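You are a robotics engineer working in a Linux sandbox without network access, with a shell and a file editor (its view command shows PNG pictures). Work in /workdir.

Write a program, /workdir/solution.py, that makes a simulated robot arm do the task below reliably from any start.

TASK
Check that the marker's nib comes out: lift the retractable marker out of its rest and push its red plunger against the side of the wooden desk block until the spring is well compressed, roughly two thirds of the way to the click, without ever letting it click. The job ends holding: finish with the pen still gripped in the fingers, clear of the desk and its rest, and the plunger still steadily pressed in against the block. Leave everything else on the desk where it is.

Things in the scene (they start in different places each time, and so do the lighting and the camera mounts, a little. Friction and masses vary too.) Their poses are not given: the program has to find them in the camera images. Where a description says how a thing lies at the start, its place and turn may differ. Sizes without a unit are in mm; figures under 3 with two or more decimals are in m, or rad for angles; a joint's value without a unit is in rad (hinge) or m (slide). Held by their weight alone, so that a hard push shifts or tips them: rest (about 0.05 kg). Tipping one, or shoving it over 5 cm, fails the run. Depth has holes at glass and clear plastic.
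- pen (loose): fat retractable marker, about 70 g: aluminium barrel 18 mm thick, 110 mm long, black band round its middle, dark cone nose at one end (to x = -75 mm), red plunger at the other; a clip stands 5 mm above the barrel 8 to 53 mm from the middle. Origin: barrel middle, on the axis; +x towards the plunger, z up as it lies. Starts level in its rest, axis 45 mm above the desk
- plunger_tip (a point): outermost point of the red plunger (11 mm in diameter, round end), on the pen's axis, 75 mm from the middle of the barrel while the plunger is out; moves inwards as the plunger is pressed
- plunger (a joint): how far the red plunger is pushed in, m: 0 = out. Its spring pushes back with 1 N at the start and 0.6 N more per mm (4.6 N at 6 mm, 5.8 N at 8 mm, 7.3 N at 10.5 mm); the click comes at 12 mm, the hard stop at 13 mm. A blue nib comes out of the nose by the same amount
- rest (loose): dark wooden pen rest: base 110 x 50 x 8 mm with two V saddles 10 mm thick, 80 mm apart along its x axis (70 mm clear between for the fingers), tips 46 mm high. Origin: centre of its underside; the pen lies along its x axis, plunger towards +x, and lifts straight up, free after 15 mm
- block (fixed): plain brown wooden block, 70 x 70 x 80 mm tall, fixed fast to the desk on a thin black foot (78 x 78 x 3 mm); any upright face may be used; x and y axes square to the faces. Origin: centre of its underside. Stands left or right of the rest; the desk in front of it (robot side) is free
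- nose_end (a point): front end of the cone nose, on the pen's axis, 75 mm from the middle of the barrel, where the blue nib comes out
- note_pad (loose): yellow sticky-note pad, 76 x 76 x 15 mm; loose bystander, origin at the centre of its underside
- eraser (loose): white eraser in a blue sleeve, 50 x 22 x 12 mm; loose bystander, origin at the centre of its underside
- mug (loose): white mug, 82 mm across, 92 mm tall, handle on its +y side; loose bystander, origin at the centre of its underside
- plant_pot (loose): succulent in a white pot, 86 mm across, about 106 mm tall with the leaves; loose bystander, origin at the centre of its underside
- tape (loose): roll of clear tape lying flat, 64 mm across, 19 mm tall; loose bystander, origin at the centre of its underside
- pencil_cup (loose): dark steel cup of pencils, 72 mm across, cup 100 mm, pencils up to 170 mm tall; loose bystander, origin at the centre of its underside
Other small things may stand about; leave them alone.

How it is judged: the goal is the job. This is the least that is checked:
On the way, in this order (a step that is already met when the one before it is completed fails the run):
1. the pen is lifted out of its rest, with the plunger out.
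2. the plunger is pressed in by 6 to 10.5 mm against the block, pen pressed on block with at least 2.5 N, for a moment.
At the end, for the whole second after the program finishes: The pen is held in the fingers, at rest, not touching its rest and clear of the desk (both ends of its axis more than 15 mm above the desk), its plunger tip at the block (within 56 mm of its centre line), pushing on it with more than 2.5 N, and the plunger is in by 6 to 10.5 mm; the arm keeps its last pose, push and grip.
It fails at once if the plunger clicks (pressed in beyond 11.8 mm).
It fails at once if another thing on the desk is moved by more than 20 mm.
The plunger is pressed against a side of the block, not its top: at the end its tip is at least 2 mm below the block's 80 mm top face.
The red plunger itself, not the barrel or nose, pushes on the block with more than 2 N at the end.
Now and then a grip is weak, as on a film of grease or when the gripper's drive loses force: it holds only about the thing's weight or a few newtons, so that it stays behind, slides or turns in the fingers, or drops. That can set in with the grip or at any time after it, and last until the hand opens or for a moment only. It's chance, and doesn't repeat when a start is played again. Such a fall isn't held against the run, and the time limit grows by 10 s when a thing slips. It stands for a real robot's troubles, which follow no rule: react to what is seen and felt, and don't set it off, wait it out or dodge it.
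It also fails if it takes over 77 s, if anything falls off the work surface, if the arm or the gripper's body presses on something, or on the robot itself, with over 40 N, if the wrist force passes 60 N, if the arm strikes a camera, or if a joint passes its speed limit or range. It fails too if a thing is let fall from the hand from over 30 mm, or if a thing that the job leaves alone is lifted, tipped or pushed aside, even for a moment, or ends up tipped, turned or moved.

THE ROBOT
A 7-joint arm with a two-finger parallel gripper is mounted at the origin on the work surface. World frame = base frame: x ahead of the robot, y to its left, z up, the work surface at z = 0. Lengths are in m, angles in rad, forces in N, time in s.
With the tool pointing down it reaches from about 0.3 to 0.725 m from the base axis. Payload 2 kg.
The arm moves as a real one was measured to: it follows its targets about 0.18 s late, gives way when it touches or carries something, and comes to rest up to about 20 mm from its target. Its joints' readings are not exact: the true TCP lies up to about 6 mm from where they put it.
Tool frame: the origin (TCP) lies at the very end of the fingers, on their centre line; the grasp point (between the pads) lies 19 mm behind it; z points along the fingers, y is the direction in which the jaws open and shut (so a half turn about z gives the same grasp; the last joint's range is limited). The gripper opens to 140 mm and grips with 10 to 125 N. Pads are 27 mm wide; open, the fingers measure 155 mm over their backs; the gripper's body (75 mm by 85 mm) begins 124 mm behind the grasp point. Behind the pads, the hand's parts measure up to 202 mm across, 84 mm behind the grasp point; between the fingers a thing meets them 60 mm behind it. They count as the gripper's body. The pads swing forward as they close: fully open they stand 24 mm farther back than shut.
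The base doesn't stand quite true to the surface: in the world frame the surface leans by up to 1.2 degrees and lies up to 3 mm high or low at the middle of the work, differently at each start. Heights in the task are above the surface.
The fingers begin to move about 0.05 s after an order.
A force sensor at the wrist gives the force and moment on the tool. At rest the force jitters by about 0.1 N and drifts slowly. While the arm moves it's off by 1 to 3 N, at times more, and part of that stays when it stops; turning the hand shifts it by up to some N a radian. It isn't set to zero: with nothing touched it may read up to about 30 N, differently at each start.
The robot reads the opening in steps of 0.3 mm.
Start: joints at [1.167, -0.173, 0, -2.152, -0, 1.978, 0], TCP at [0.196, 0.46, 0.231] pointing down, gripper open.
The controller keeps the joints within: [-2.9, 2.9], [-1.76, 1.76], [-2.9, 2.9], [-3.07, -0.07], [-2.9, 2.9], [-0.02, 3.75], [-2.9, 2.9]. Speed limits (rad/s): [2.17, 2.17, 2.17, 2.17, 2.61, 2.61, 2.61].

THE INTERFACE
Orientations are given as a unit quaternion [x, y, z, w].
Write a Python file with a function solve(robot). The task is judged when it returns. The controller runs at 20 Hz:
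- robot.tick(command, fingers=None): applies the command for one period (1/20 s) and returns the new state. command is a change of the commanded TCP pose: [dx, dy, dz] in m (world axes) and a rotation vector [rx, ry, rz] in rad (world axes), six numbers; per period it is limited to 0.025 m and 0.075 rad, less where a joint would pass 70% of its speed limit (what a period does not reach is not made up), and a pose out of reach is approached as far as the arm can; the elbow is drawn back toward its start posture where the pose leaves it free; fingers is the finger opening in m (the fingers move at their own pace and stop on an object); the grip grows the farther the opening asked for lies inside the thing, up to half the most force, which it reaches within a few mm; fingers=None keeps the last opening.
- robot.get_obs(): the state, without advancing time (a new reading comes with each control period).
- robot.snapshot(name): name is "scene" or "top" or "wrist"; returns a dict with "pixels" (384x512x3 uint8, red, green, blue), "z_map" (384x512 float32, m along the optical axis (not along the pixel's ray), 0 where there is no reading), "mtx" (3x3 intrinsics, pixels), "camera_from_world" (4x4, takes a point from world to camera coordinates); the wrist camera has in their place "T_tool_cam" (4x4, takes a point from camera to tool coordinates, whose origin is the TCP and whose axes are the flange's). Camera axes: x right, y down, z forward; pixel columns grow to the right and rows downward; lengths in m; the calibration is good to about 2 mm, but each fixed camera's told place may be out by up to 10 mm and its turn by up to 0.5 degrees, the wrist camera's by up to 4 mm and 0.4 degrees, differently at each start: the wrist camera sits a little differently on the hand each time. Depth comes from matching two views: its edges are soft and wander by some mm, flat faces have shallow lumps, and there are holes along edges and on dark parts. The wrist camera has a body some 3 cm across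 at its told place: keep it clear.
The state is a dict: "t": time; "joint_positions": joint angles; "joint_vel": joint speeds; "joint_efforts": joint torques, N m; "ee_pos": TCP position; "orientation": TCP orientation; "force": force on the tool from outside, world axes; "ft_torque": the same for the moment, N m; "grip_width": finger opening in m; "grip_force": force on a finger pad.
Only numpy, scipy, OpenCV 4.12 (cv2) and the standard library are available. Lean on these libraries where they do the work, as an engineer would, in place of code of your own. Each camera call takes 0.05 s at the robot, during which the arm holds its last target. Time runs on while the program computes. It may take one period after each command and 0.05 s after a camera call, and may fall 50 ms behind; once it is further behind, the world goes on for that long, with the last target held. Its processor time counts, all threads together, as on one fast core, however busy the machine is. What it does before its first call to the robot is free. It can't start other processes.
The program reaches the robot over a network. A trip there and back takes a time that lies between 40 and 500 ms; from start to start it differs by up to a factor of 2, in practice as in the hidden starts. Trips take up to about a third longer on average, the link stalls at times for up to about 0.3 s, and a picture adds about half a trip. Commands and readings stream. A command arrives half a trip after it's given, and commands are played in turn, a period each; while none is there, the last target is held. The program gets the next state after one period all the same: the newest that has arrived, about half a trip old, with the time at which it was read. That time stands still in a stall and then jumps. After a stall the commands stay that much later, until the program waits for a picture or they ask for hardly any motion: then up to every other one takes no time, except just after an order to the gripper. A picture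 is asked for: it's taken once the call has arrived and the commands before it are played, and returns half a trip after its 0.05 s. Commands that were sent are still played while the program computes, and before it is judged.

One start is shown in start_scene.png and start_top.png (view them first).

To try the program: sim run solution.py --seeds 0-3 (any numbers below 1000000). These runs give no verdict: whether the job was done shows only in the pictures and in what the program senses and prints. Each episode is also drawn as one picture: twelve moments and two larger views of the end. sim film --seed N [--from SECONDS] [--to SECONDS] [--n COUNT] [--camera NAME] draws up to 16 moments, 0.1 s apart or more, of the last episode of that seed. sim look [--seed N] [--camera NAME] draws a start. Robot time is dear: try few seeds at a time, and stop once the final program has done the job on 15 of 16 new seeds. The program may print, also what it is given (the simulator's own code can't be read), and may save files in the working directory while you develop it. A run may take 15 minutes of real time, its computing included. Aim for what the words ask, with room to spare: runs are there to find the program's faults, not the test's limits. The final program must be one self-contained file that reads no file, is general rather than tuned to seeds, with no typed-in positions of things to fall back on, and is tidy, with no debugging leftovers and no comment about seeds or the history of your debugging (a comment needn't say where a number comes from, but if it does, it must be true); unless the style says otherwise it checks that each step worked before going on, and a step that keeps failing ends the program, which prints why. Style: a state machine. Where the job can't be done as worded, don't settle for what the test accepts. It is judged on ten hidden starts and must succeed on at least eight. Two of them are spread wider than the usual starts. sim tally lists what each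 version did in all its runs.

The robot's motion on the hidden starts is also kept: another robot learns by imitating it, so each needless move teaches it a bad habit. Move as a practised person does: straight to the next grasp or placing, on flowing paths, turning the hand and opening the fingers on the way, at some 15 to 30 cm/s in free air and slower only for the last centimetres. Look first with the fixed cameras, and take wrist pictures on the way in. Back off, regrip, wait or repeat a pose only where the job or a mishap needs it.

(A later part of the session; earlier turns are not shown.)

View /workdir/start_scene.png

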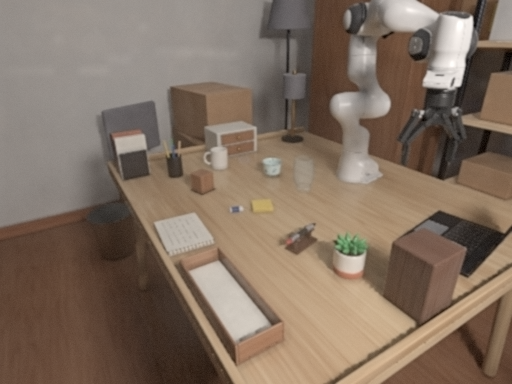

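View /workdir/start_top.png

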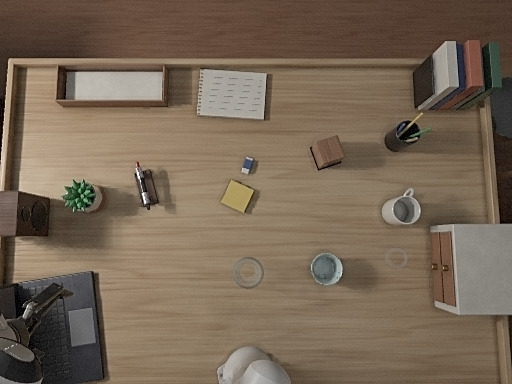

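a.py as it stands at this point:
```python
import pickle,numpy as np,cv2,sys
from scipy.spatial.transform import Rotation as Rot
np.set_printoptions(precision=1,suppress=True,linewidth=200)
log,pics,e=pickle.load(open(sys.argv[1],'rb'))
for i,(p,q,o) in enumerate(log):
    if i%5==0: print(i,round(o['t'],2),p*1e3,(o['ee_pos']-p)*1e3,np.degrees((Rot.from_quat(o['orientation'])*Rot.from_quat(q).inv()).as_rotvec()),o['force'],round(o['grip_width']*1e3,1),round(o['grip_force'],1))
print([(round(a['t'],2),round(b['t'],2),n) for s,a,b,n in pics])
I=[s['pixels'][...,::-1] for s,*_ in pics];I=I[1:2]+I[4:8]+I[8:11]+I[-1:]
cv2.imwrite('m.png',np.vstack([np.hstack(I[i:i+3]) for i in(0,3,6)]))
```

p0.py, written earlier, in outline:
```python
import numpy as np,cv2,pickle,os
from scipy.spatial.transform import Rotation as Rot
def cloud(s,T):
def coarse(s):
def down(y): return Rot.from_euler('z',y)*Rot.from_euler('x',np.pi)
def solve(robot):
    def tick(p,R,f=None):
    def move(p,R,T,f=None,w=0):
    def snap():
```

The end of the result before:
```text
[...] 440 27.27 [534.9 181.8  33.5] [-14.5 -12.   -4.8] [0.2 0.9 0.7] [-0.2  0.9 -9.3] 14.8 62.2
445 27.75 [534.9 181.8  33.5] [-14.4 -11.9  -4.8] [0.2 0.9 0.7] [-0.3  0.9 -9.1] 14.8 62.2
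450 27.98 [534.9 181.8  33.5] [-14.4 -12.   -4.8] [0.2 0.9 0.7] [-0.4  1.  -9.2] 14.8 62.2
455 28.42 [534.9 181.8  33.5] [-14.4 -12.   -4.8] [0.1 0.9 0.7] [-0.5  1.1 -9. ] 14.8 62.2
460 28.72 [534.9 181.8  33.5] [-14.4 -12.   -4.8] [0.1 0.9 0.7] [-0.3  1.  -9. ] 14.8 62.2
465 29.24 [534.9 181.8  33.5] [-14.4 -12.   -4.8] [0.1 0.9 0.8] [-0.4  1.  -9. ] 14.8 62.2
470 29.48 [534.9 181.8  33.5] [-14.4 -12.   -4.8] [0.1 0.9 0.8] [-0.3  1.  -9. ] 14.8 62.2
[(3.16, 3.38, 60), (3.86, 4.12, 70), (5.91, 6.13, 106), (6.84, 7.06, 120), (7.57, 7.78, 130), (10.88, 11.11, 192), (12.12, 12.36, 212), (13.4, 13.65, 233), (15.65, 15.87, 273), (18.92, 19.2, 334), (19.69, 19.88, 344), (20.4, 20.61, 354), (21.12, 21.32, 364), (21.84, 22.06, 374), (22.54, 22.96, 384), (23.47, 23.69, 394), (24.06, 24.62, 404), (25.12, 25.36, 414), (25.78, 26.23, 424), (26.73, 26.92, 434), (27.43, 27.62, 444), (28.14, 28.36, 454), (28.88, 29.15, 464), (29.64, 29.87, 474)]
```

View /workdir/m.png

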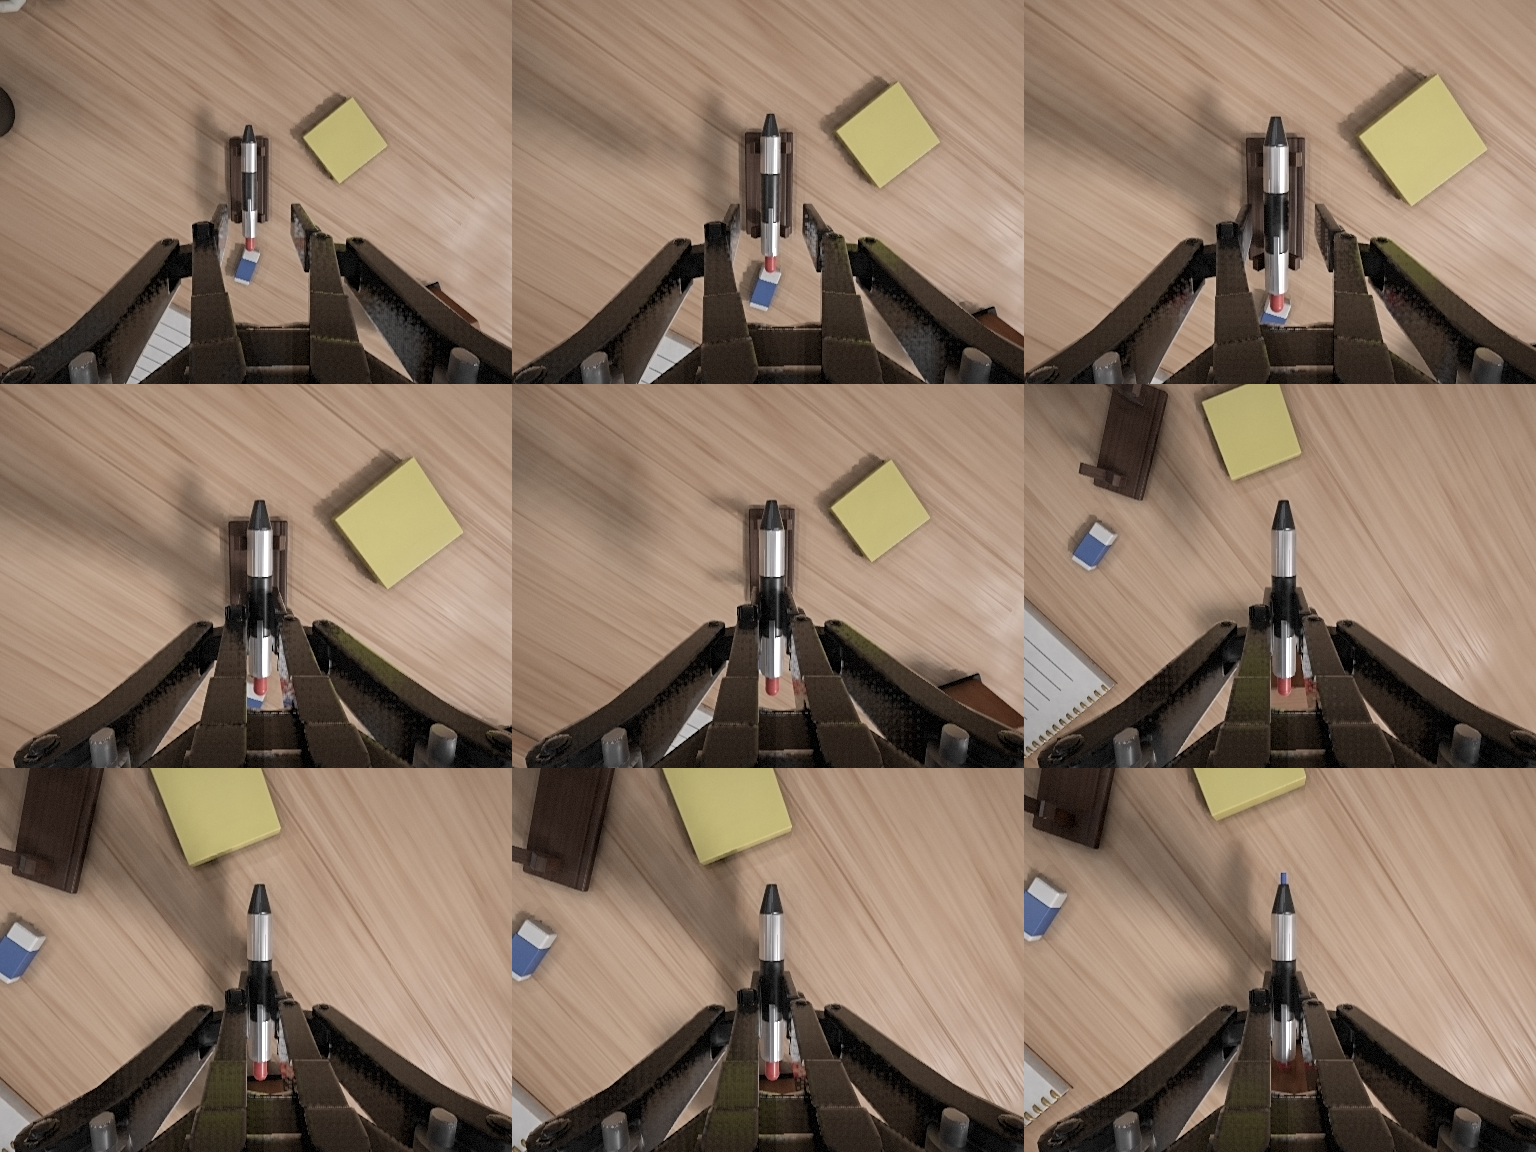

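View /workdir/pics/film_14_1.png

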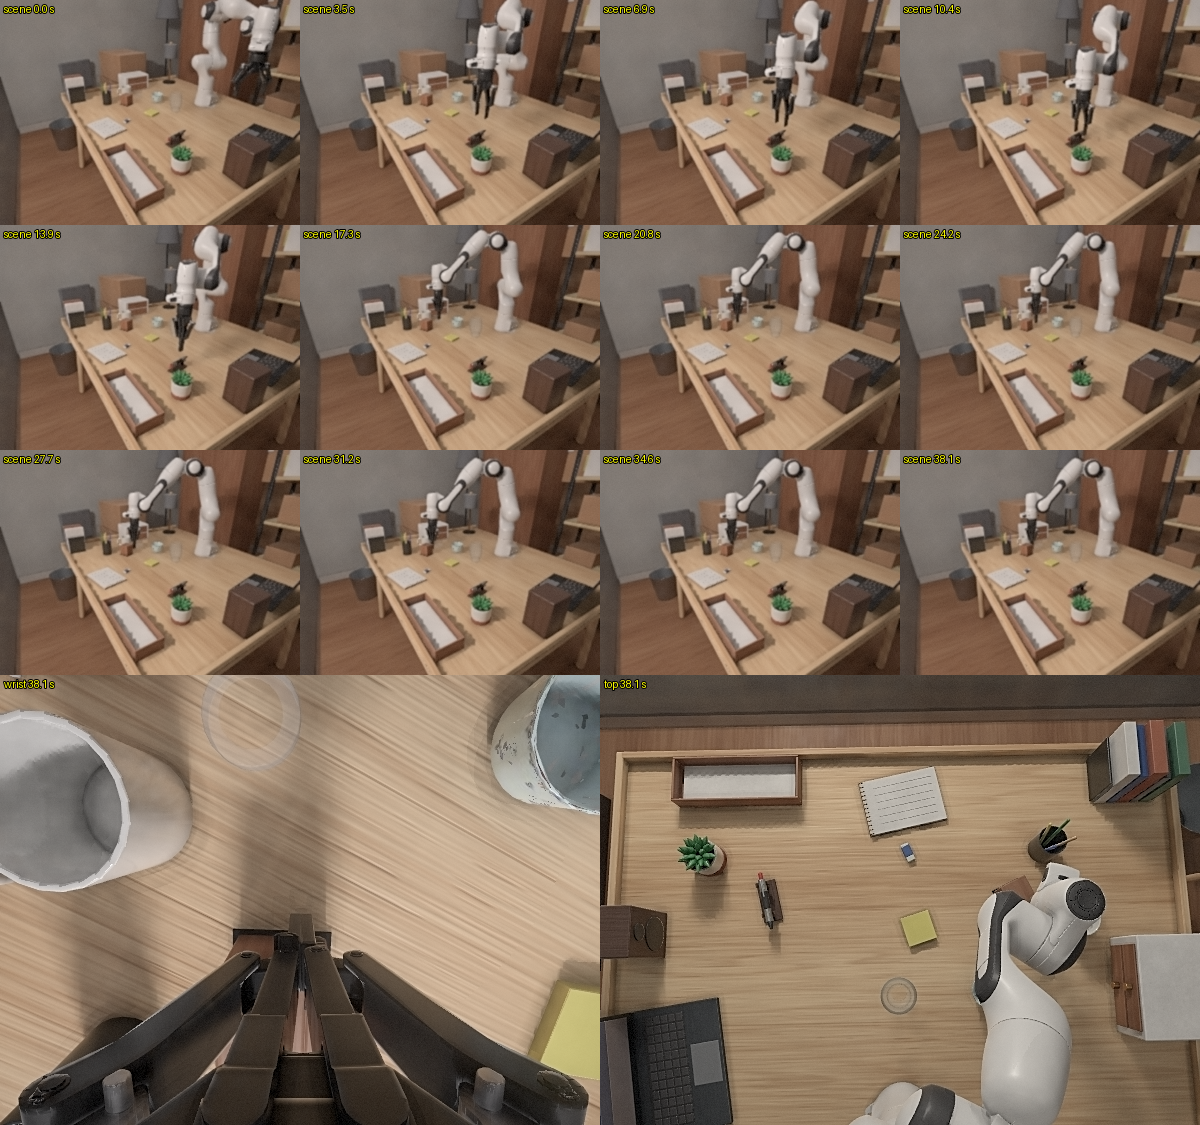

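```bash
cd /workdir; python3 a.py d/probe13.pkl | sed -n '1,60p'; cat > b.py <<'E'
import pickle,numpy as np,cv2
from p0 import cloud
from scipy.spatial.transform import Rotation as Rot
np.set_printoptions(precision=1,suppress=True,linewidth=200)
log,pics,e=pickle.load(open('d/probe12.pkl','rb'))
r=[]
for k in (1,4,7,9,17,23):
    s,a,b,n=pics[k];P=cloud(s,s['T_tool_cam'])
    z=P[...,2];lo=-.05 if k>5 else np.median(z[:200])-.07
    h=cv2.applyColorMap(np.clip((z-lo)/.09*255,0,255).astype('u1'),cv2.COLORMAP_TURBO);h[s['z_map']==0]=0
    r.append(np.vstack([cv2.resize(x[90:330,215:300],None,fx=3,fy=3,interpolation=cv2.INTER_NEAREST) for x in (s['pixels'][...,::-1],h)]))
cv2.imwrite('m2.png',np.hstack(r))
s=pics[-1][0];print(s['pixels'][100:122,259].T, s['pixels'][109,254:266].T)
P=cloud(s,s['T_tool_cam']);print(P[100:320:8,259].T*1e3)
E
python3 b.py
```

View /workdir/m.png

View /workdir/m2.png

```text
0 0.2 [196.6 459.4 229.5] [-0.3  0.1  0.1] [ 0. -0.  0.] [ 0.8 -5.7 -2.6] 139.9 0.0
5 0.43 [205.5 456.  227.5] [-9.2  3.5  2.1] [-0.   0.   1.5] [ 0.8 -5.6 -2.9] 119.7 0.0
10 0.71 [225.5 448.4 223. ] [-27.   10.1   6.1] [-0.   0.1  4.5] [ 0.3 -5.3 -3.4] 51.6 0.0
15 0.96 [254.1 437.4 216.6] [-39.4  12.7   9.5] [-0.3  0.4  6.9] [ 1.5 -5.5 -3.2] 49.9 0.0
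20 1.19 [289.2 424.  208.8] [-50.7  14.6  12.1] [-0.5  0.8  8.7] [ 0.1 -5.5 -3.1] 49.9 0.0
25 1.46 [328.3 409.1 200.1] [-55.6  15.5  12. ] [-0.3  0.9  9.3] [ 1.5 -4.1 -3.6] 49.9 0.0
30 1.71 [369.3 393.4 190.9] [-60.6  14.3  10.2] [-0.1  0.9  9.8] [-0.3 -6.2 -3.5] 49.9 0.0
35 1.95 [409.9 377.9 181.9] [-63.2  13.   10.4] [-0.   0.8 10. ] [ 2.1 -4.7 -3.3] 49.9 0.0
40 2.2 [447.7 363.5 173.4] [-59.8  10.7  10.3] [-0.3  0.5  9.6] [ 1.8 -4.3 -4.1] 49.9 0.0
45 2.45 [480.4 350.9 166.1] [-53.1   6.8   8.9] [-0.7  0.2  8.8] [ 0.5 -7.  -2.1] 49.9 0.0
50 2.7 [505.9 341.2 160.5] [-44.7   3.5   6.8] [-0.8  0.3  7.3] [ 0.8 -6.9 -1.5] 49.9 0.0
55 2.95 [521.7 335.2 156.9] [-32.4  -0.1   3.7] [-0.8  0.2  5.3] [-0.7 -6.2 -2.3] 49.9 0.0
60 3.45 [525.9 333.6 156. ] [-5.7 -8.1 -2.7] [-0.9 -0.1  1.5] [ 0.6 -5.6 -2.2] 49.9 0.0
65 3.69 [525.9 333.6 156. ] [-4.9 -6.8 -2.6] [-0.8 -0.1  1.4] [ 0.3 -5.7 -2.9] 49.9 0.0
70 4.18 [526.1 333.8 156.1] [-5.9 -5.2 -2.8] [-0.6  0.1  1.3] [ 0.5 -5.5 -2.7] 49.9 0.0
75 4.43 [530.5 338.2 158.2] [-10.1  -9.5  -4.8] [-1.1  0.   2.4] [ 0.4 -5.7 -2.7] 49.9 0.0
80 4.67 [531.3 339.  158.6] [-8.1 -8.1 -3.1] [-0.9 -0.2  1.9] [ 0.8 -6.2 -2.9] 49.9 0.0
85 4.93 [531.3 339.  158.6] [-4.5 -6.  -2.2] [-0.7 -0.3  1.4] [ 0.4 -5.8 -2.4] 49.9 0.0
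90 5.17 [531.  339.1 158.5] [-4.3 -5.3 -2.7] [-0.5 -0.3  1.3] [ 0.5 -5.8 -2.3] 49.9 0.0
95 5.43 [530.3 339.2 158.5] [-3.9 -4.6 -2.6] [-0.3 -0.4  1.3] [ 0.6 -5.7 -2.5] 49.9 0.0
100 5.67 [530.3 339.2 158.5] [-4.1 -3.8 -2.6] [-0.2 -0.4  1.3] [ 0.4 -5.8 -2.5] 49.9 0.0
105 5.93 [530.3 339.2 158.5] [-4.3 -3.2 -2.8] [-0.1 -0.3  1.2] [ 0.4 -5.8 -2.5] 49.9 0.0
110 6.42 [530.3 339.2 138.1] [-4.5 -2.7 17.6] [-0.  -0.2  1.2] [ 0.3 -5.7 -2.4] 49.9 0.0
115 6.67 [530.3 339.2 102.4] [-5.8 -3.3 45.8] [-0.3  0.3  1.2] [-0.2 -6.3 -1.1] 49.9 0.0
120 7.15 [530.3 339.2  88.5] [-3.2 -2.9 -1.8] [-0.8  0.7  1.2] [ 0.2 -4.4 -3.5] 49.9 0.0
125 7.4 [530.3 339.2  88.5] [-2.8 -2.7 -4.2] [-0.8  0.7  1.1] [ 0.5 -5.9 -2.4] 49.9 0.0
130 7.88 [530.3 339.1  88.6] [-3.  -1.9 -4.4] [-0.7  0.8  1.1] [ 0.5 -5.7 -2.4] 49.9 0.0
135 8.13 [529.  336.4  90. ] [-1.5  0.9 -5.7] [-0.8  1.6  1. ] [ 0.6 -5.7 -2.4] 49.9 0.0
140 8.38 [528.8 335.9  90.3] [ 1.2  3.  -5.8] [-0.5  1.3  0.9] [ 0.5 -5.8 -2. ] 49.9 0.0
145 8.63 [528.8 335.9  90.3] [ 0.4  2.7 -5.9] [-0.3  1.1  0.9] [ 0.3 -5.5 -2.5] 49.9 0.0
150 8.88 [527.8 334.3  90.7] [ 0.9  4.4 -5.8] [-0.1  1.3  0.8] [ 0.3 -5.7 -2.4] 49.9 0.0
155 9.12 [525.8 330.9  91.6] [ 2.9  7.1 -6.9] [0.1 1.5 0.7] [ 0.4 -5.5 -2.3] 49.9 0.0
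160 9.38 [525.8 330.9  91.6] [ 1.1  3.7 -6.2] [-0.2  1.2  0.9] [-0.  -5.7 -2.6] 49.9 0.0
165 9.61 [525.8 330.9  91.6] [-0.1  2.9 -5.2] [-0.3  1.2  0.9] [ 0.5 -5.5 -2.4] 49.9 0.0
170 9.88 [525.8 330.9  77.7] [-0.3  2.7  8.6] [-0.3  1.2  0.9] [ 0.6 -5.6 -2.4] 49.9 0.0
175 10.13 [525.8 330.9  50.6] [-1.3  2.1 30.6] [-0.1  1.   0.9] [ 1.2 -5.8 -1.7] 49.9 0.0
180 10.38 [525.8 330.9  32.3] [-4.2  0.1 28.4] [-0.1  0.8  0.9] [ 1.  -6.1 -2.1] 49.9 0.0
185 10.62 [525.8 330.9  31.6] [-5.  -0.7  5.1] [-0.2  0.9  0.9] [ 1.4 -6.  -3.8] 49.9 0.0
190 10.88 [525.8 330.9  31.6] [-5.1 -0.7 -2.8] [-0.3  1.   0.9] [ 0.8 -5.7 -2.3] 49.9 0.0
195 11.35 [525.8 330.9  31.6] [-4.9 -0.5 -2.8] [-0.3  1.   0.9] [ 0.8 -5.6 -2.5] 45.9 0.0
200 11.62 [525.8 330.9  31.6] [-4.3 -0.8 -2.3] [-0.3  0.9  0.9] [ 0.5 -5.9 -2.9] 14.5 62.0
205 11.84 [525.8 330.9  31.6] [-4.4 -0.6 -2.4] [-0.3  0.9  0.9] [ 0.6 -6.  -3. ] 17.4 6.9
210 12.12 [525.8 330.9  31.6] [-4.4 -0.6 -2.4] [-0.2  0.9  0.9] [ 0.6 -5.9 -3.1] 17.4 6.7
215 12.58 [525.8 330.9  44.1] [ -4.4  -0.6 -14.9] [-0.2  0.9  0.9] [ 0.6 -5.9 -3.2] 17.4 6.7
220 12.82 [525.8 330.9  79.1] [ -3.9  -0.4 -48.8] [-0.2  0.9  0.9] [ 0.4 -6.1 -3.7] 17.4 6.5
225 13.07 [525.8 330.9 108.2] [  1.9   3.5 -54.1] [ 0.4 -0.1  1. ] [ 0.7 -5.7 -1.1] 7.7 1.5
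230 13.33 [525.8 330.9 111.6] [  2.7   5.1 -16.5] [ 0.8 -0.5  1. ] [ 1.4 -5.3 -2. ] 0.0 0.0
235 13.82 [523.9 320.  111.6] [ 3.5 15.5 -4.4] [ 0.9 -0.5  0.8] [ 0.7 -5.7 -2.9] 0.0 0.0
240 14.07 [513.3 260.2 111.5] [15.2 72.2 -4.8] [ 0.9 -0.6 -0.8] [ 0.9 -4.6 -2.2] 0.0 0.0
245 14.32 [496.  162.3 111.5] [ 28.6 128.5  -9.3] [-0.   0.4 -3.1] [-0.4 -3.2 -1.8] 0.0 0.0
250 14.56 [474.8  42.1 111.3] [ 40.3 160.8  -7.3] [-0.6  1.1 -4.2] [ 0.2 -2.8 -3.8] 0.0 0.0
255 14.82 [452.5 -84.5 111.2] [ 41.4 159.9  -3.9] [-0.5  1.4 -4.7] [ 1.  -5.8 -3. ] 0.0 0.0
260 15.05 [ 431.8 -201.5  111.1] [ 34.5 158.3  -2.1] [-0.   1.3 -4.8] [ 1.2 -5.6 -1.8] 0.0 0.0
265 15.32 [ 415.7 -293.1  111. ] [ 18.5 127.5  -1.5] [ 0.9  0.7 -3.9] [ 0.2 -4.9 -5. ] 0.0 0.0
270 15.53 [ 406.8 -343.2  111. ] [ 3.7 94.1  2.1] [ 0.8 -0.2 -2.7] [-0.7 -5.4 -2.1] 0.0 0.0
275 16.06 [ 406.  -348.2  107.4] [-6.7  4.6  1.2] [-0.4 -0.1 -0.8] [ 0.2 -6.9 -3.3] 0.0 0.0
280 16.32 [ 406.  -348.2   89.9] [-3.5  7.6 16.5] [-0.3  0.1 -0.3] [ 1.  -5.2 -2.1] 0.0 0.0
285 16.56 [ 406.  -348.2   67.9] [-5.9  9.6 29.7] [ 0.3  0.7 -0.5] [ 0.3 -5.7 -3. ] 0.0 0.0
290 16.79 [ 406.  -348.2   52.7] [-4.9  7.9 26. ] [ 0.3  1.  -0.5] [ 0.5 -5.7 -2.5] 0.0 0.0
295 17.07 [ 406.  -348.2   51. ] [-5.2  7.3  5.1] [ 0.3  1.3 -0.5] [-0.  -5.6 -3.2] 0.0 0.0
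[[188 186 187 185 158  89  95  94  91  87  92  88  89  93  93  86  53  44  52  70  92  88]
 [161 160 164 167 147  87  99 103 102  99 103 100 100 103 101  92  55  44  51  68  91  87]
 [140 141 151 164 157 112 137 148 151 149 153 149 147 147 139 122  76  56  56  71  92  88]] [[171 174 147  50  80  87 101  98 153 178 176 176]
 [148 156 138  50  88  99 111 101 147 164 155 151]
 [134 152 148  77 130 149 160 139 168 167 145 134]]
[[-93.1 -83.1 -77.9 -72.5 -67.2 -61.9 -56.6 -51.3 -46.  -40.2 -35.  -29.2 -23.4 -17.7 -12.2  -6.   -0.1   4.8  10.5  15.7  22.1  28.6  34.8  40.5  47.1  58.9  63.1  62.9]
 [ -0.1   0.6   0.6   0.6   0.6   0.6   0.6   0.6   0.6   0.6   0.6   0.5   0.5   0.5   0.5   0.5   0.4   0.5   0.5   0.5   0.4   0.4   0.4   0.4   0.3   0.1   0.2   0.4]
 [ 23.1 -22.1 -21.9 -23.6 -26.  -27.  -28.3 -28.5 -29.7 -27.6 -29.9 -28.6 -28.1 -28.3 -29.4 -28.4 -28.6 -31.6 -32.2 -34.2 -33.4 -32.8 -33.  -33.9 -33.7 -25.3 -29.1 -38.9]]
```

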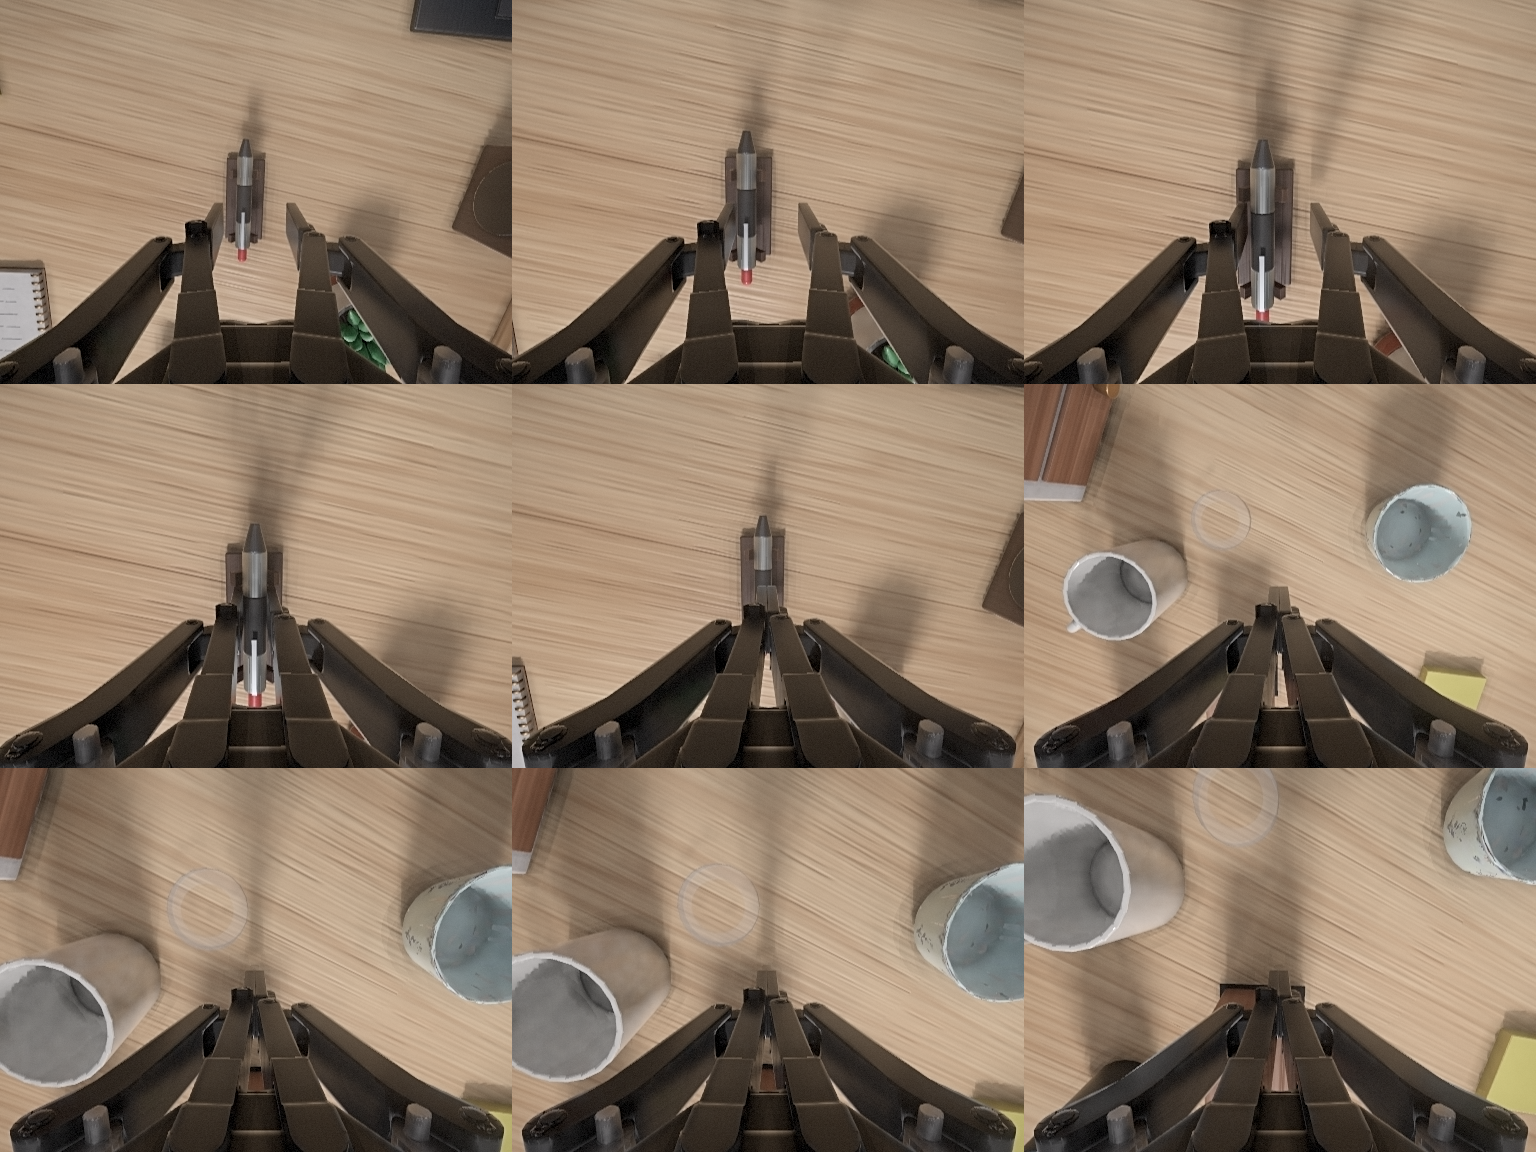

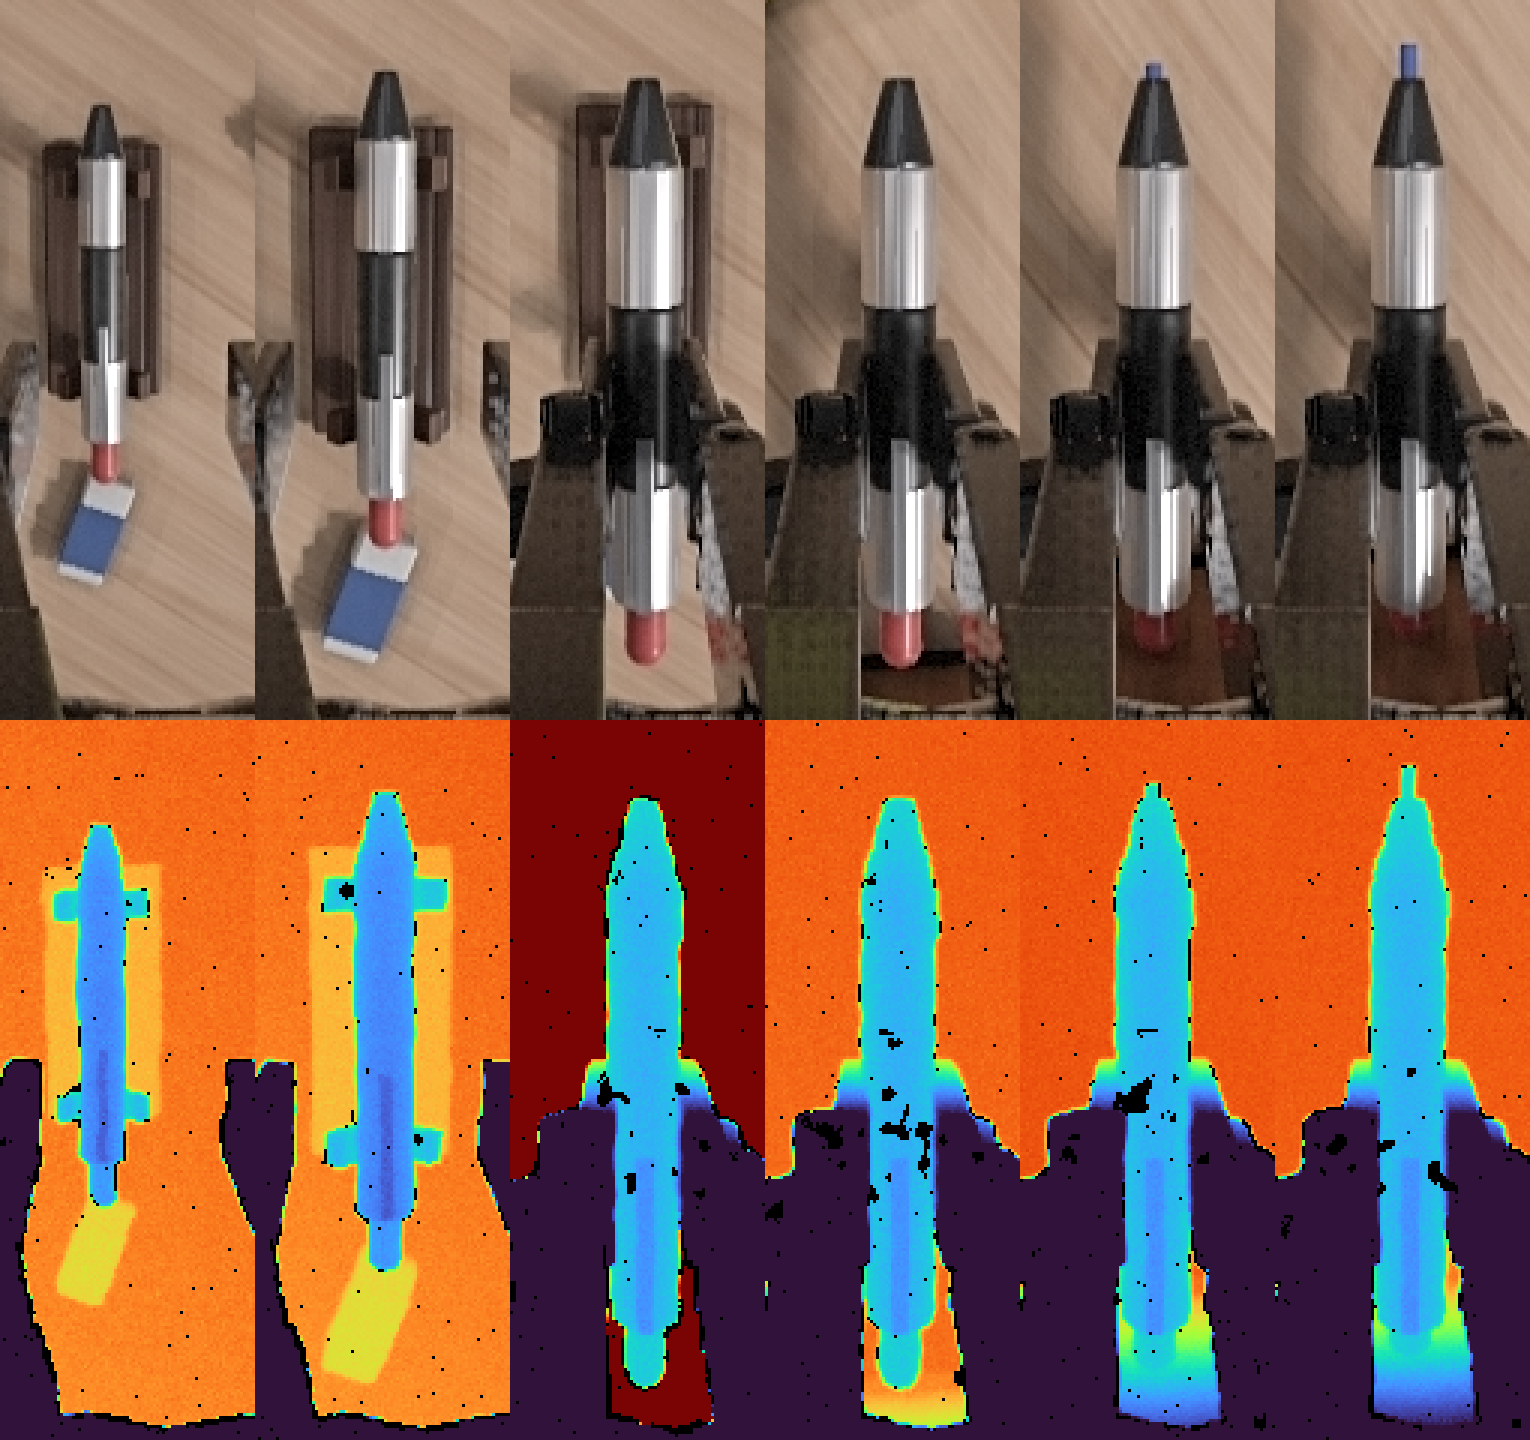

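```bash
cd /workdir; cat > c.py <<'E'
import pickle,numpy as np,cv2
from p0 import cloud
from scipy.spatial.transform import Rotation as Rot
from scipy.optimize import least_squares
np.set_printoptions(precision=1,suppress=True,linewidth=200)
img=np.zeros((900,1500,3),'u1')
for j,f in enumerate(('d/probe12.pkl','d/probe13.pkl')):
    log,pics,e=pickle.load(open(f,'rb'))
    for k in range(6):
        s,a,b,n=pics[k];T=np.eye(4);T[:3,:3]=Rot.from_quat(b['orientation']).as_matrix();T[:3,3]=b['ee_pos']
        P=cloud(s,T@s['T_tool_cam']);c=s['pixels'].astype(int);red=(c[...,0]>1.7*c[...,1])&(c[...,0]>120)&(s['z_map']>.2)&(P[...,2]>.03)
        print(k,np.median(P[red],0)*1e3,b['ee_pos']*1e3,b['joint_vel']*100)
    for k in (1,4,6):
        s=pics[k][0];P=cloud(s,s['T_tool_cam'])[s['z_map']>0]*1e3
        Q=P[(P[:,2]<6)&(P[:,2]>-22)&(abs(P[:,0])<25)]
        for sg in(-1,1):
            q=Q[Q[:,1]*sg>0];print('  pad',k,len(q),np.percentile(q[:,1],[5,50,95]),np.percentile(q[:,0],[5,25,50]),np.percentile(q[:,2],[90,98]))
        if k==6:
            q=P[(P[:,2]<-15)&(P[:,0]<-25)&(P[:,0]>-45)&(abs(P[:,1])<20)];print('pen y',np.percentile(q[:,1],[5,50,95]))
        if k==1:
            for p in P[P[:,2]<10]:
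                cv2.circle(img,(int(350+p[1]*3.5),int(j*450+400+p[2]*3)),0,(255,255,255));cv2.circle(img,(int(1100+p[0]*3.5),int(j*450+400+p[2]*3)),0,(255,255,255))
    # lag fit
    st=[];prev=0;last=0.15
    pn={n:b for s,a,b,n in pics}
    for i,(p,q,o) in enumerate(log):
        if i in pn: last=pn[i]['t'];prev=-1
        prev=max(prev+.05,last);st.append(prev);last=o['t']
    st=np.array(st);C=np.array([l[0] for l in log]);M=np.array([l[2]['ee_pos'] for l in log]);t=np.array([l[2]['t'] for l in log])
    def res(x):
        W=np.linspace(-.5,.5,9);m=np.mean([[np.interp(t-x[0]+w*x[1],st,C[:,a]) for a in range(3)] for w in W],0).T
        return (M-m)[:330].ravel()*1e3
    r=least_squares(res,[.25,.2]);print(r.x*1e3,np.std(r.fun))
cv2.imwrite('m.png',img)
E
python3 c.py
```

View /workdir/m.png

```text
0 [611.3 -33.7  53.3] [545.6 -57.  154.3] [-18.5  12.8  13.7  11.5   3.1  -0.   -3. ]
1 [606.9 -28.2  54.5] [549.9 -56.4 153.2] [-12.3  -0.1  12.2   0.1  -0.1   0.1  -0.1]
2 [606.7 -28.4  54.3] [558.8 -55.9 155.7] [-6.6  0.   6.6  0.1  0.  -0.   0.1]
3 [605.9 -27.3  42.6] [560.7 -58.5  90.8] [-5.6 15.   5.7 -3.3  0.4 14.1 -0.3]
4 [606.7 -26.1  54.5] [561.  -58.1  84.3] [-4.2 -0.   4.2 -0.   0.   0.1 -0. ]
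5 [605.6 -23.2  54.4] [552.7 -54.9  28.8] [-1.4  0.   1.3  0.1 -0.   0.1  0.1]
  pad 1 163 [-35.7 -25.7 -24.6] [-12.4 -11.7  -4.9] [-0.6  2.3]
  pad 1 119 [24.8 25.9 40.6] [-12.3 -12.   -8.7] [0.7 4.1]
  pad 4 163 [-36.3 -25.6 -24.7] [-12.2 -11.3  -4.8] [-0.1  4.5]
  pad 4 116 [25.  26.1 33. ] [-12.  -11.6  -8.4] [-0.9  4.4]
  pad 6 93 [-57.3 -11.8  -8.4] [-22.4 -12.7 -11.8] [2.3 4.6]
  pad 6 92 [ 9.1 13.4 42.6] [-21.4 -12.3 -11.8] [2.5 5.7]
pen y [-7.4  0.6  9.1]
[370.8 265. ] 4.438908571568108
0 [607.  326.9  49.9] [519.2 325.6 153.5] [-4.   5.8  0.9  6.3 -0.  -0.   2.6]
1 [602.7 329.1  50.4] [520.3 328.5 153.3] [-5.3 -0.1  5.3  0.1 -0.  -0.   0.3]
2 [602.  328.8  50.4] [525.8 336.4 155.7] [-2.6  0.   2.7 -0.  -0.1 -0.   0.2]
3 [601.2 329.8  40.2] [527.3 336.5  91.7] [-2.1 14.5  2.4 -4.6 -0.1 15.5  0. ]
4 [601.3 330.5  50.1] [527.3 337.1  84.2] [-1.6 -0.   1.8  0.1 -0.   0.   0. ]
5 [598.  333.   50.2] [520.8 330.3  28.8] [-0.3  0.   0.4  0.1 -0.1  0.   0.1]
  pad 1 139 [-31.5 -22.1 -21.2] [-12.6 -12.1  -6.6] [1.8 4.3]
  pad 1 145 [28.3 29.6 37. ] [-12.9 -12.1  -5.1] [0.8 3.7]
  pad 4 161 [-30.6 -22.  -21.1] [-12.7 -11.7  -5.5] [1.1 4.8]
  pad 4 142 [28.4 29.1 35.9] [-12.7 -12.   -4.4] [-2.   3.3]
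  pad 6 354 [-28.   -7.9  -3.9] [-24.3 -20.3 -12.9] [-4.8  3.6]
  pad 6 361 [10.7 15.9 35.2] [-24.2 -20.9 -15.7] [-5.5  2.8]
pen y [-3.9  4.  11.9]
[380.6  -2.7] 4.452651660349416
```

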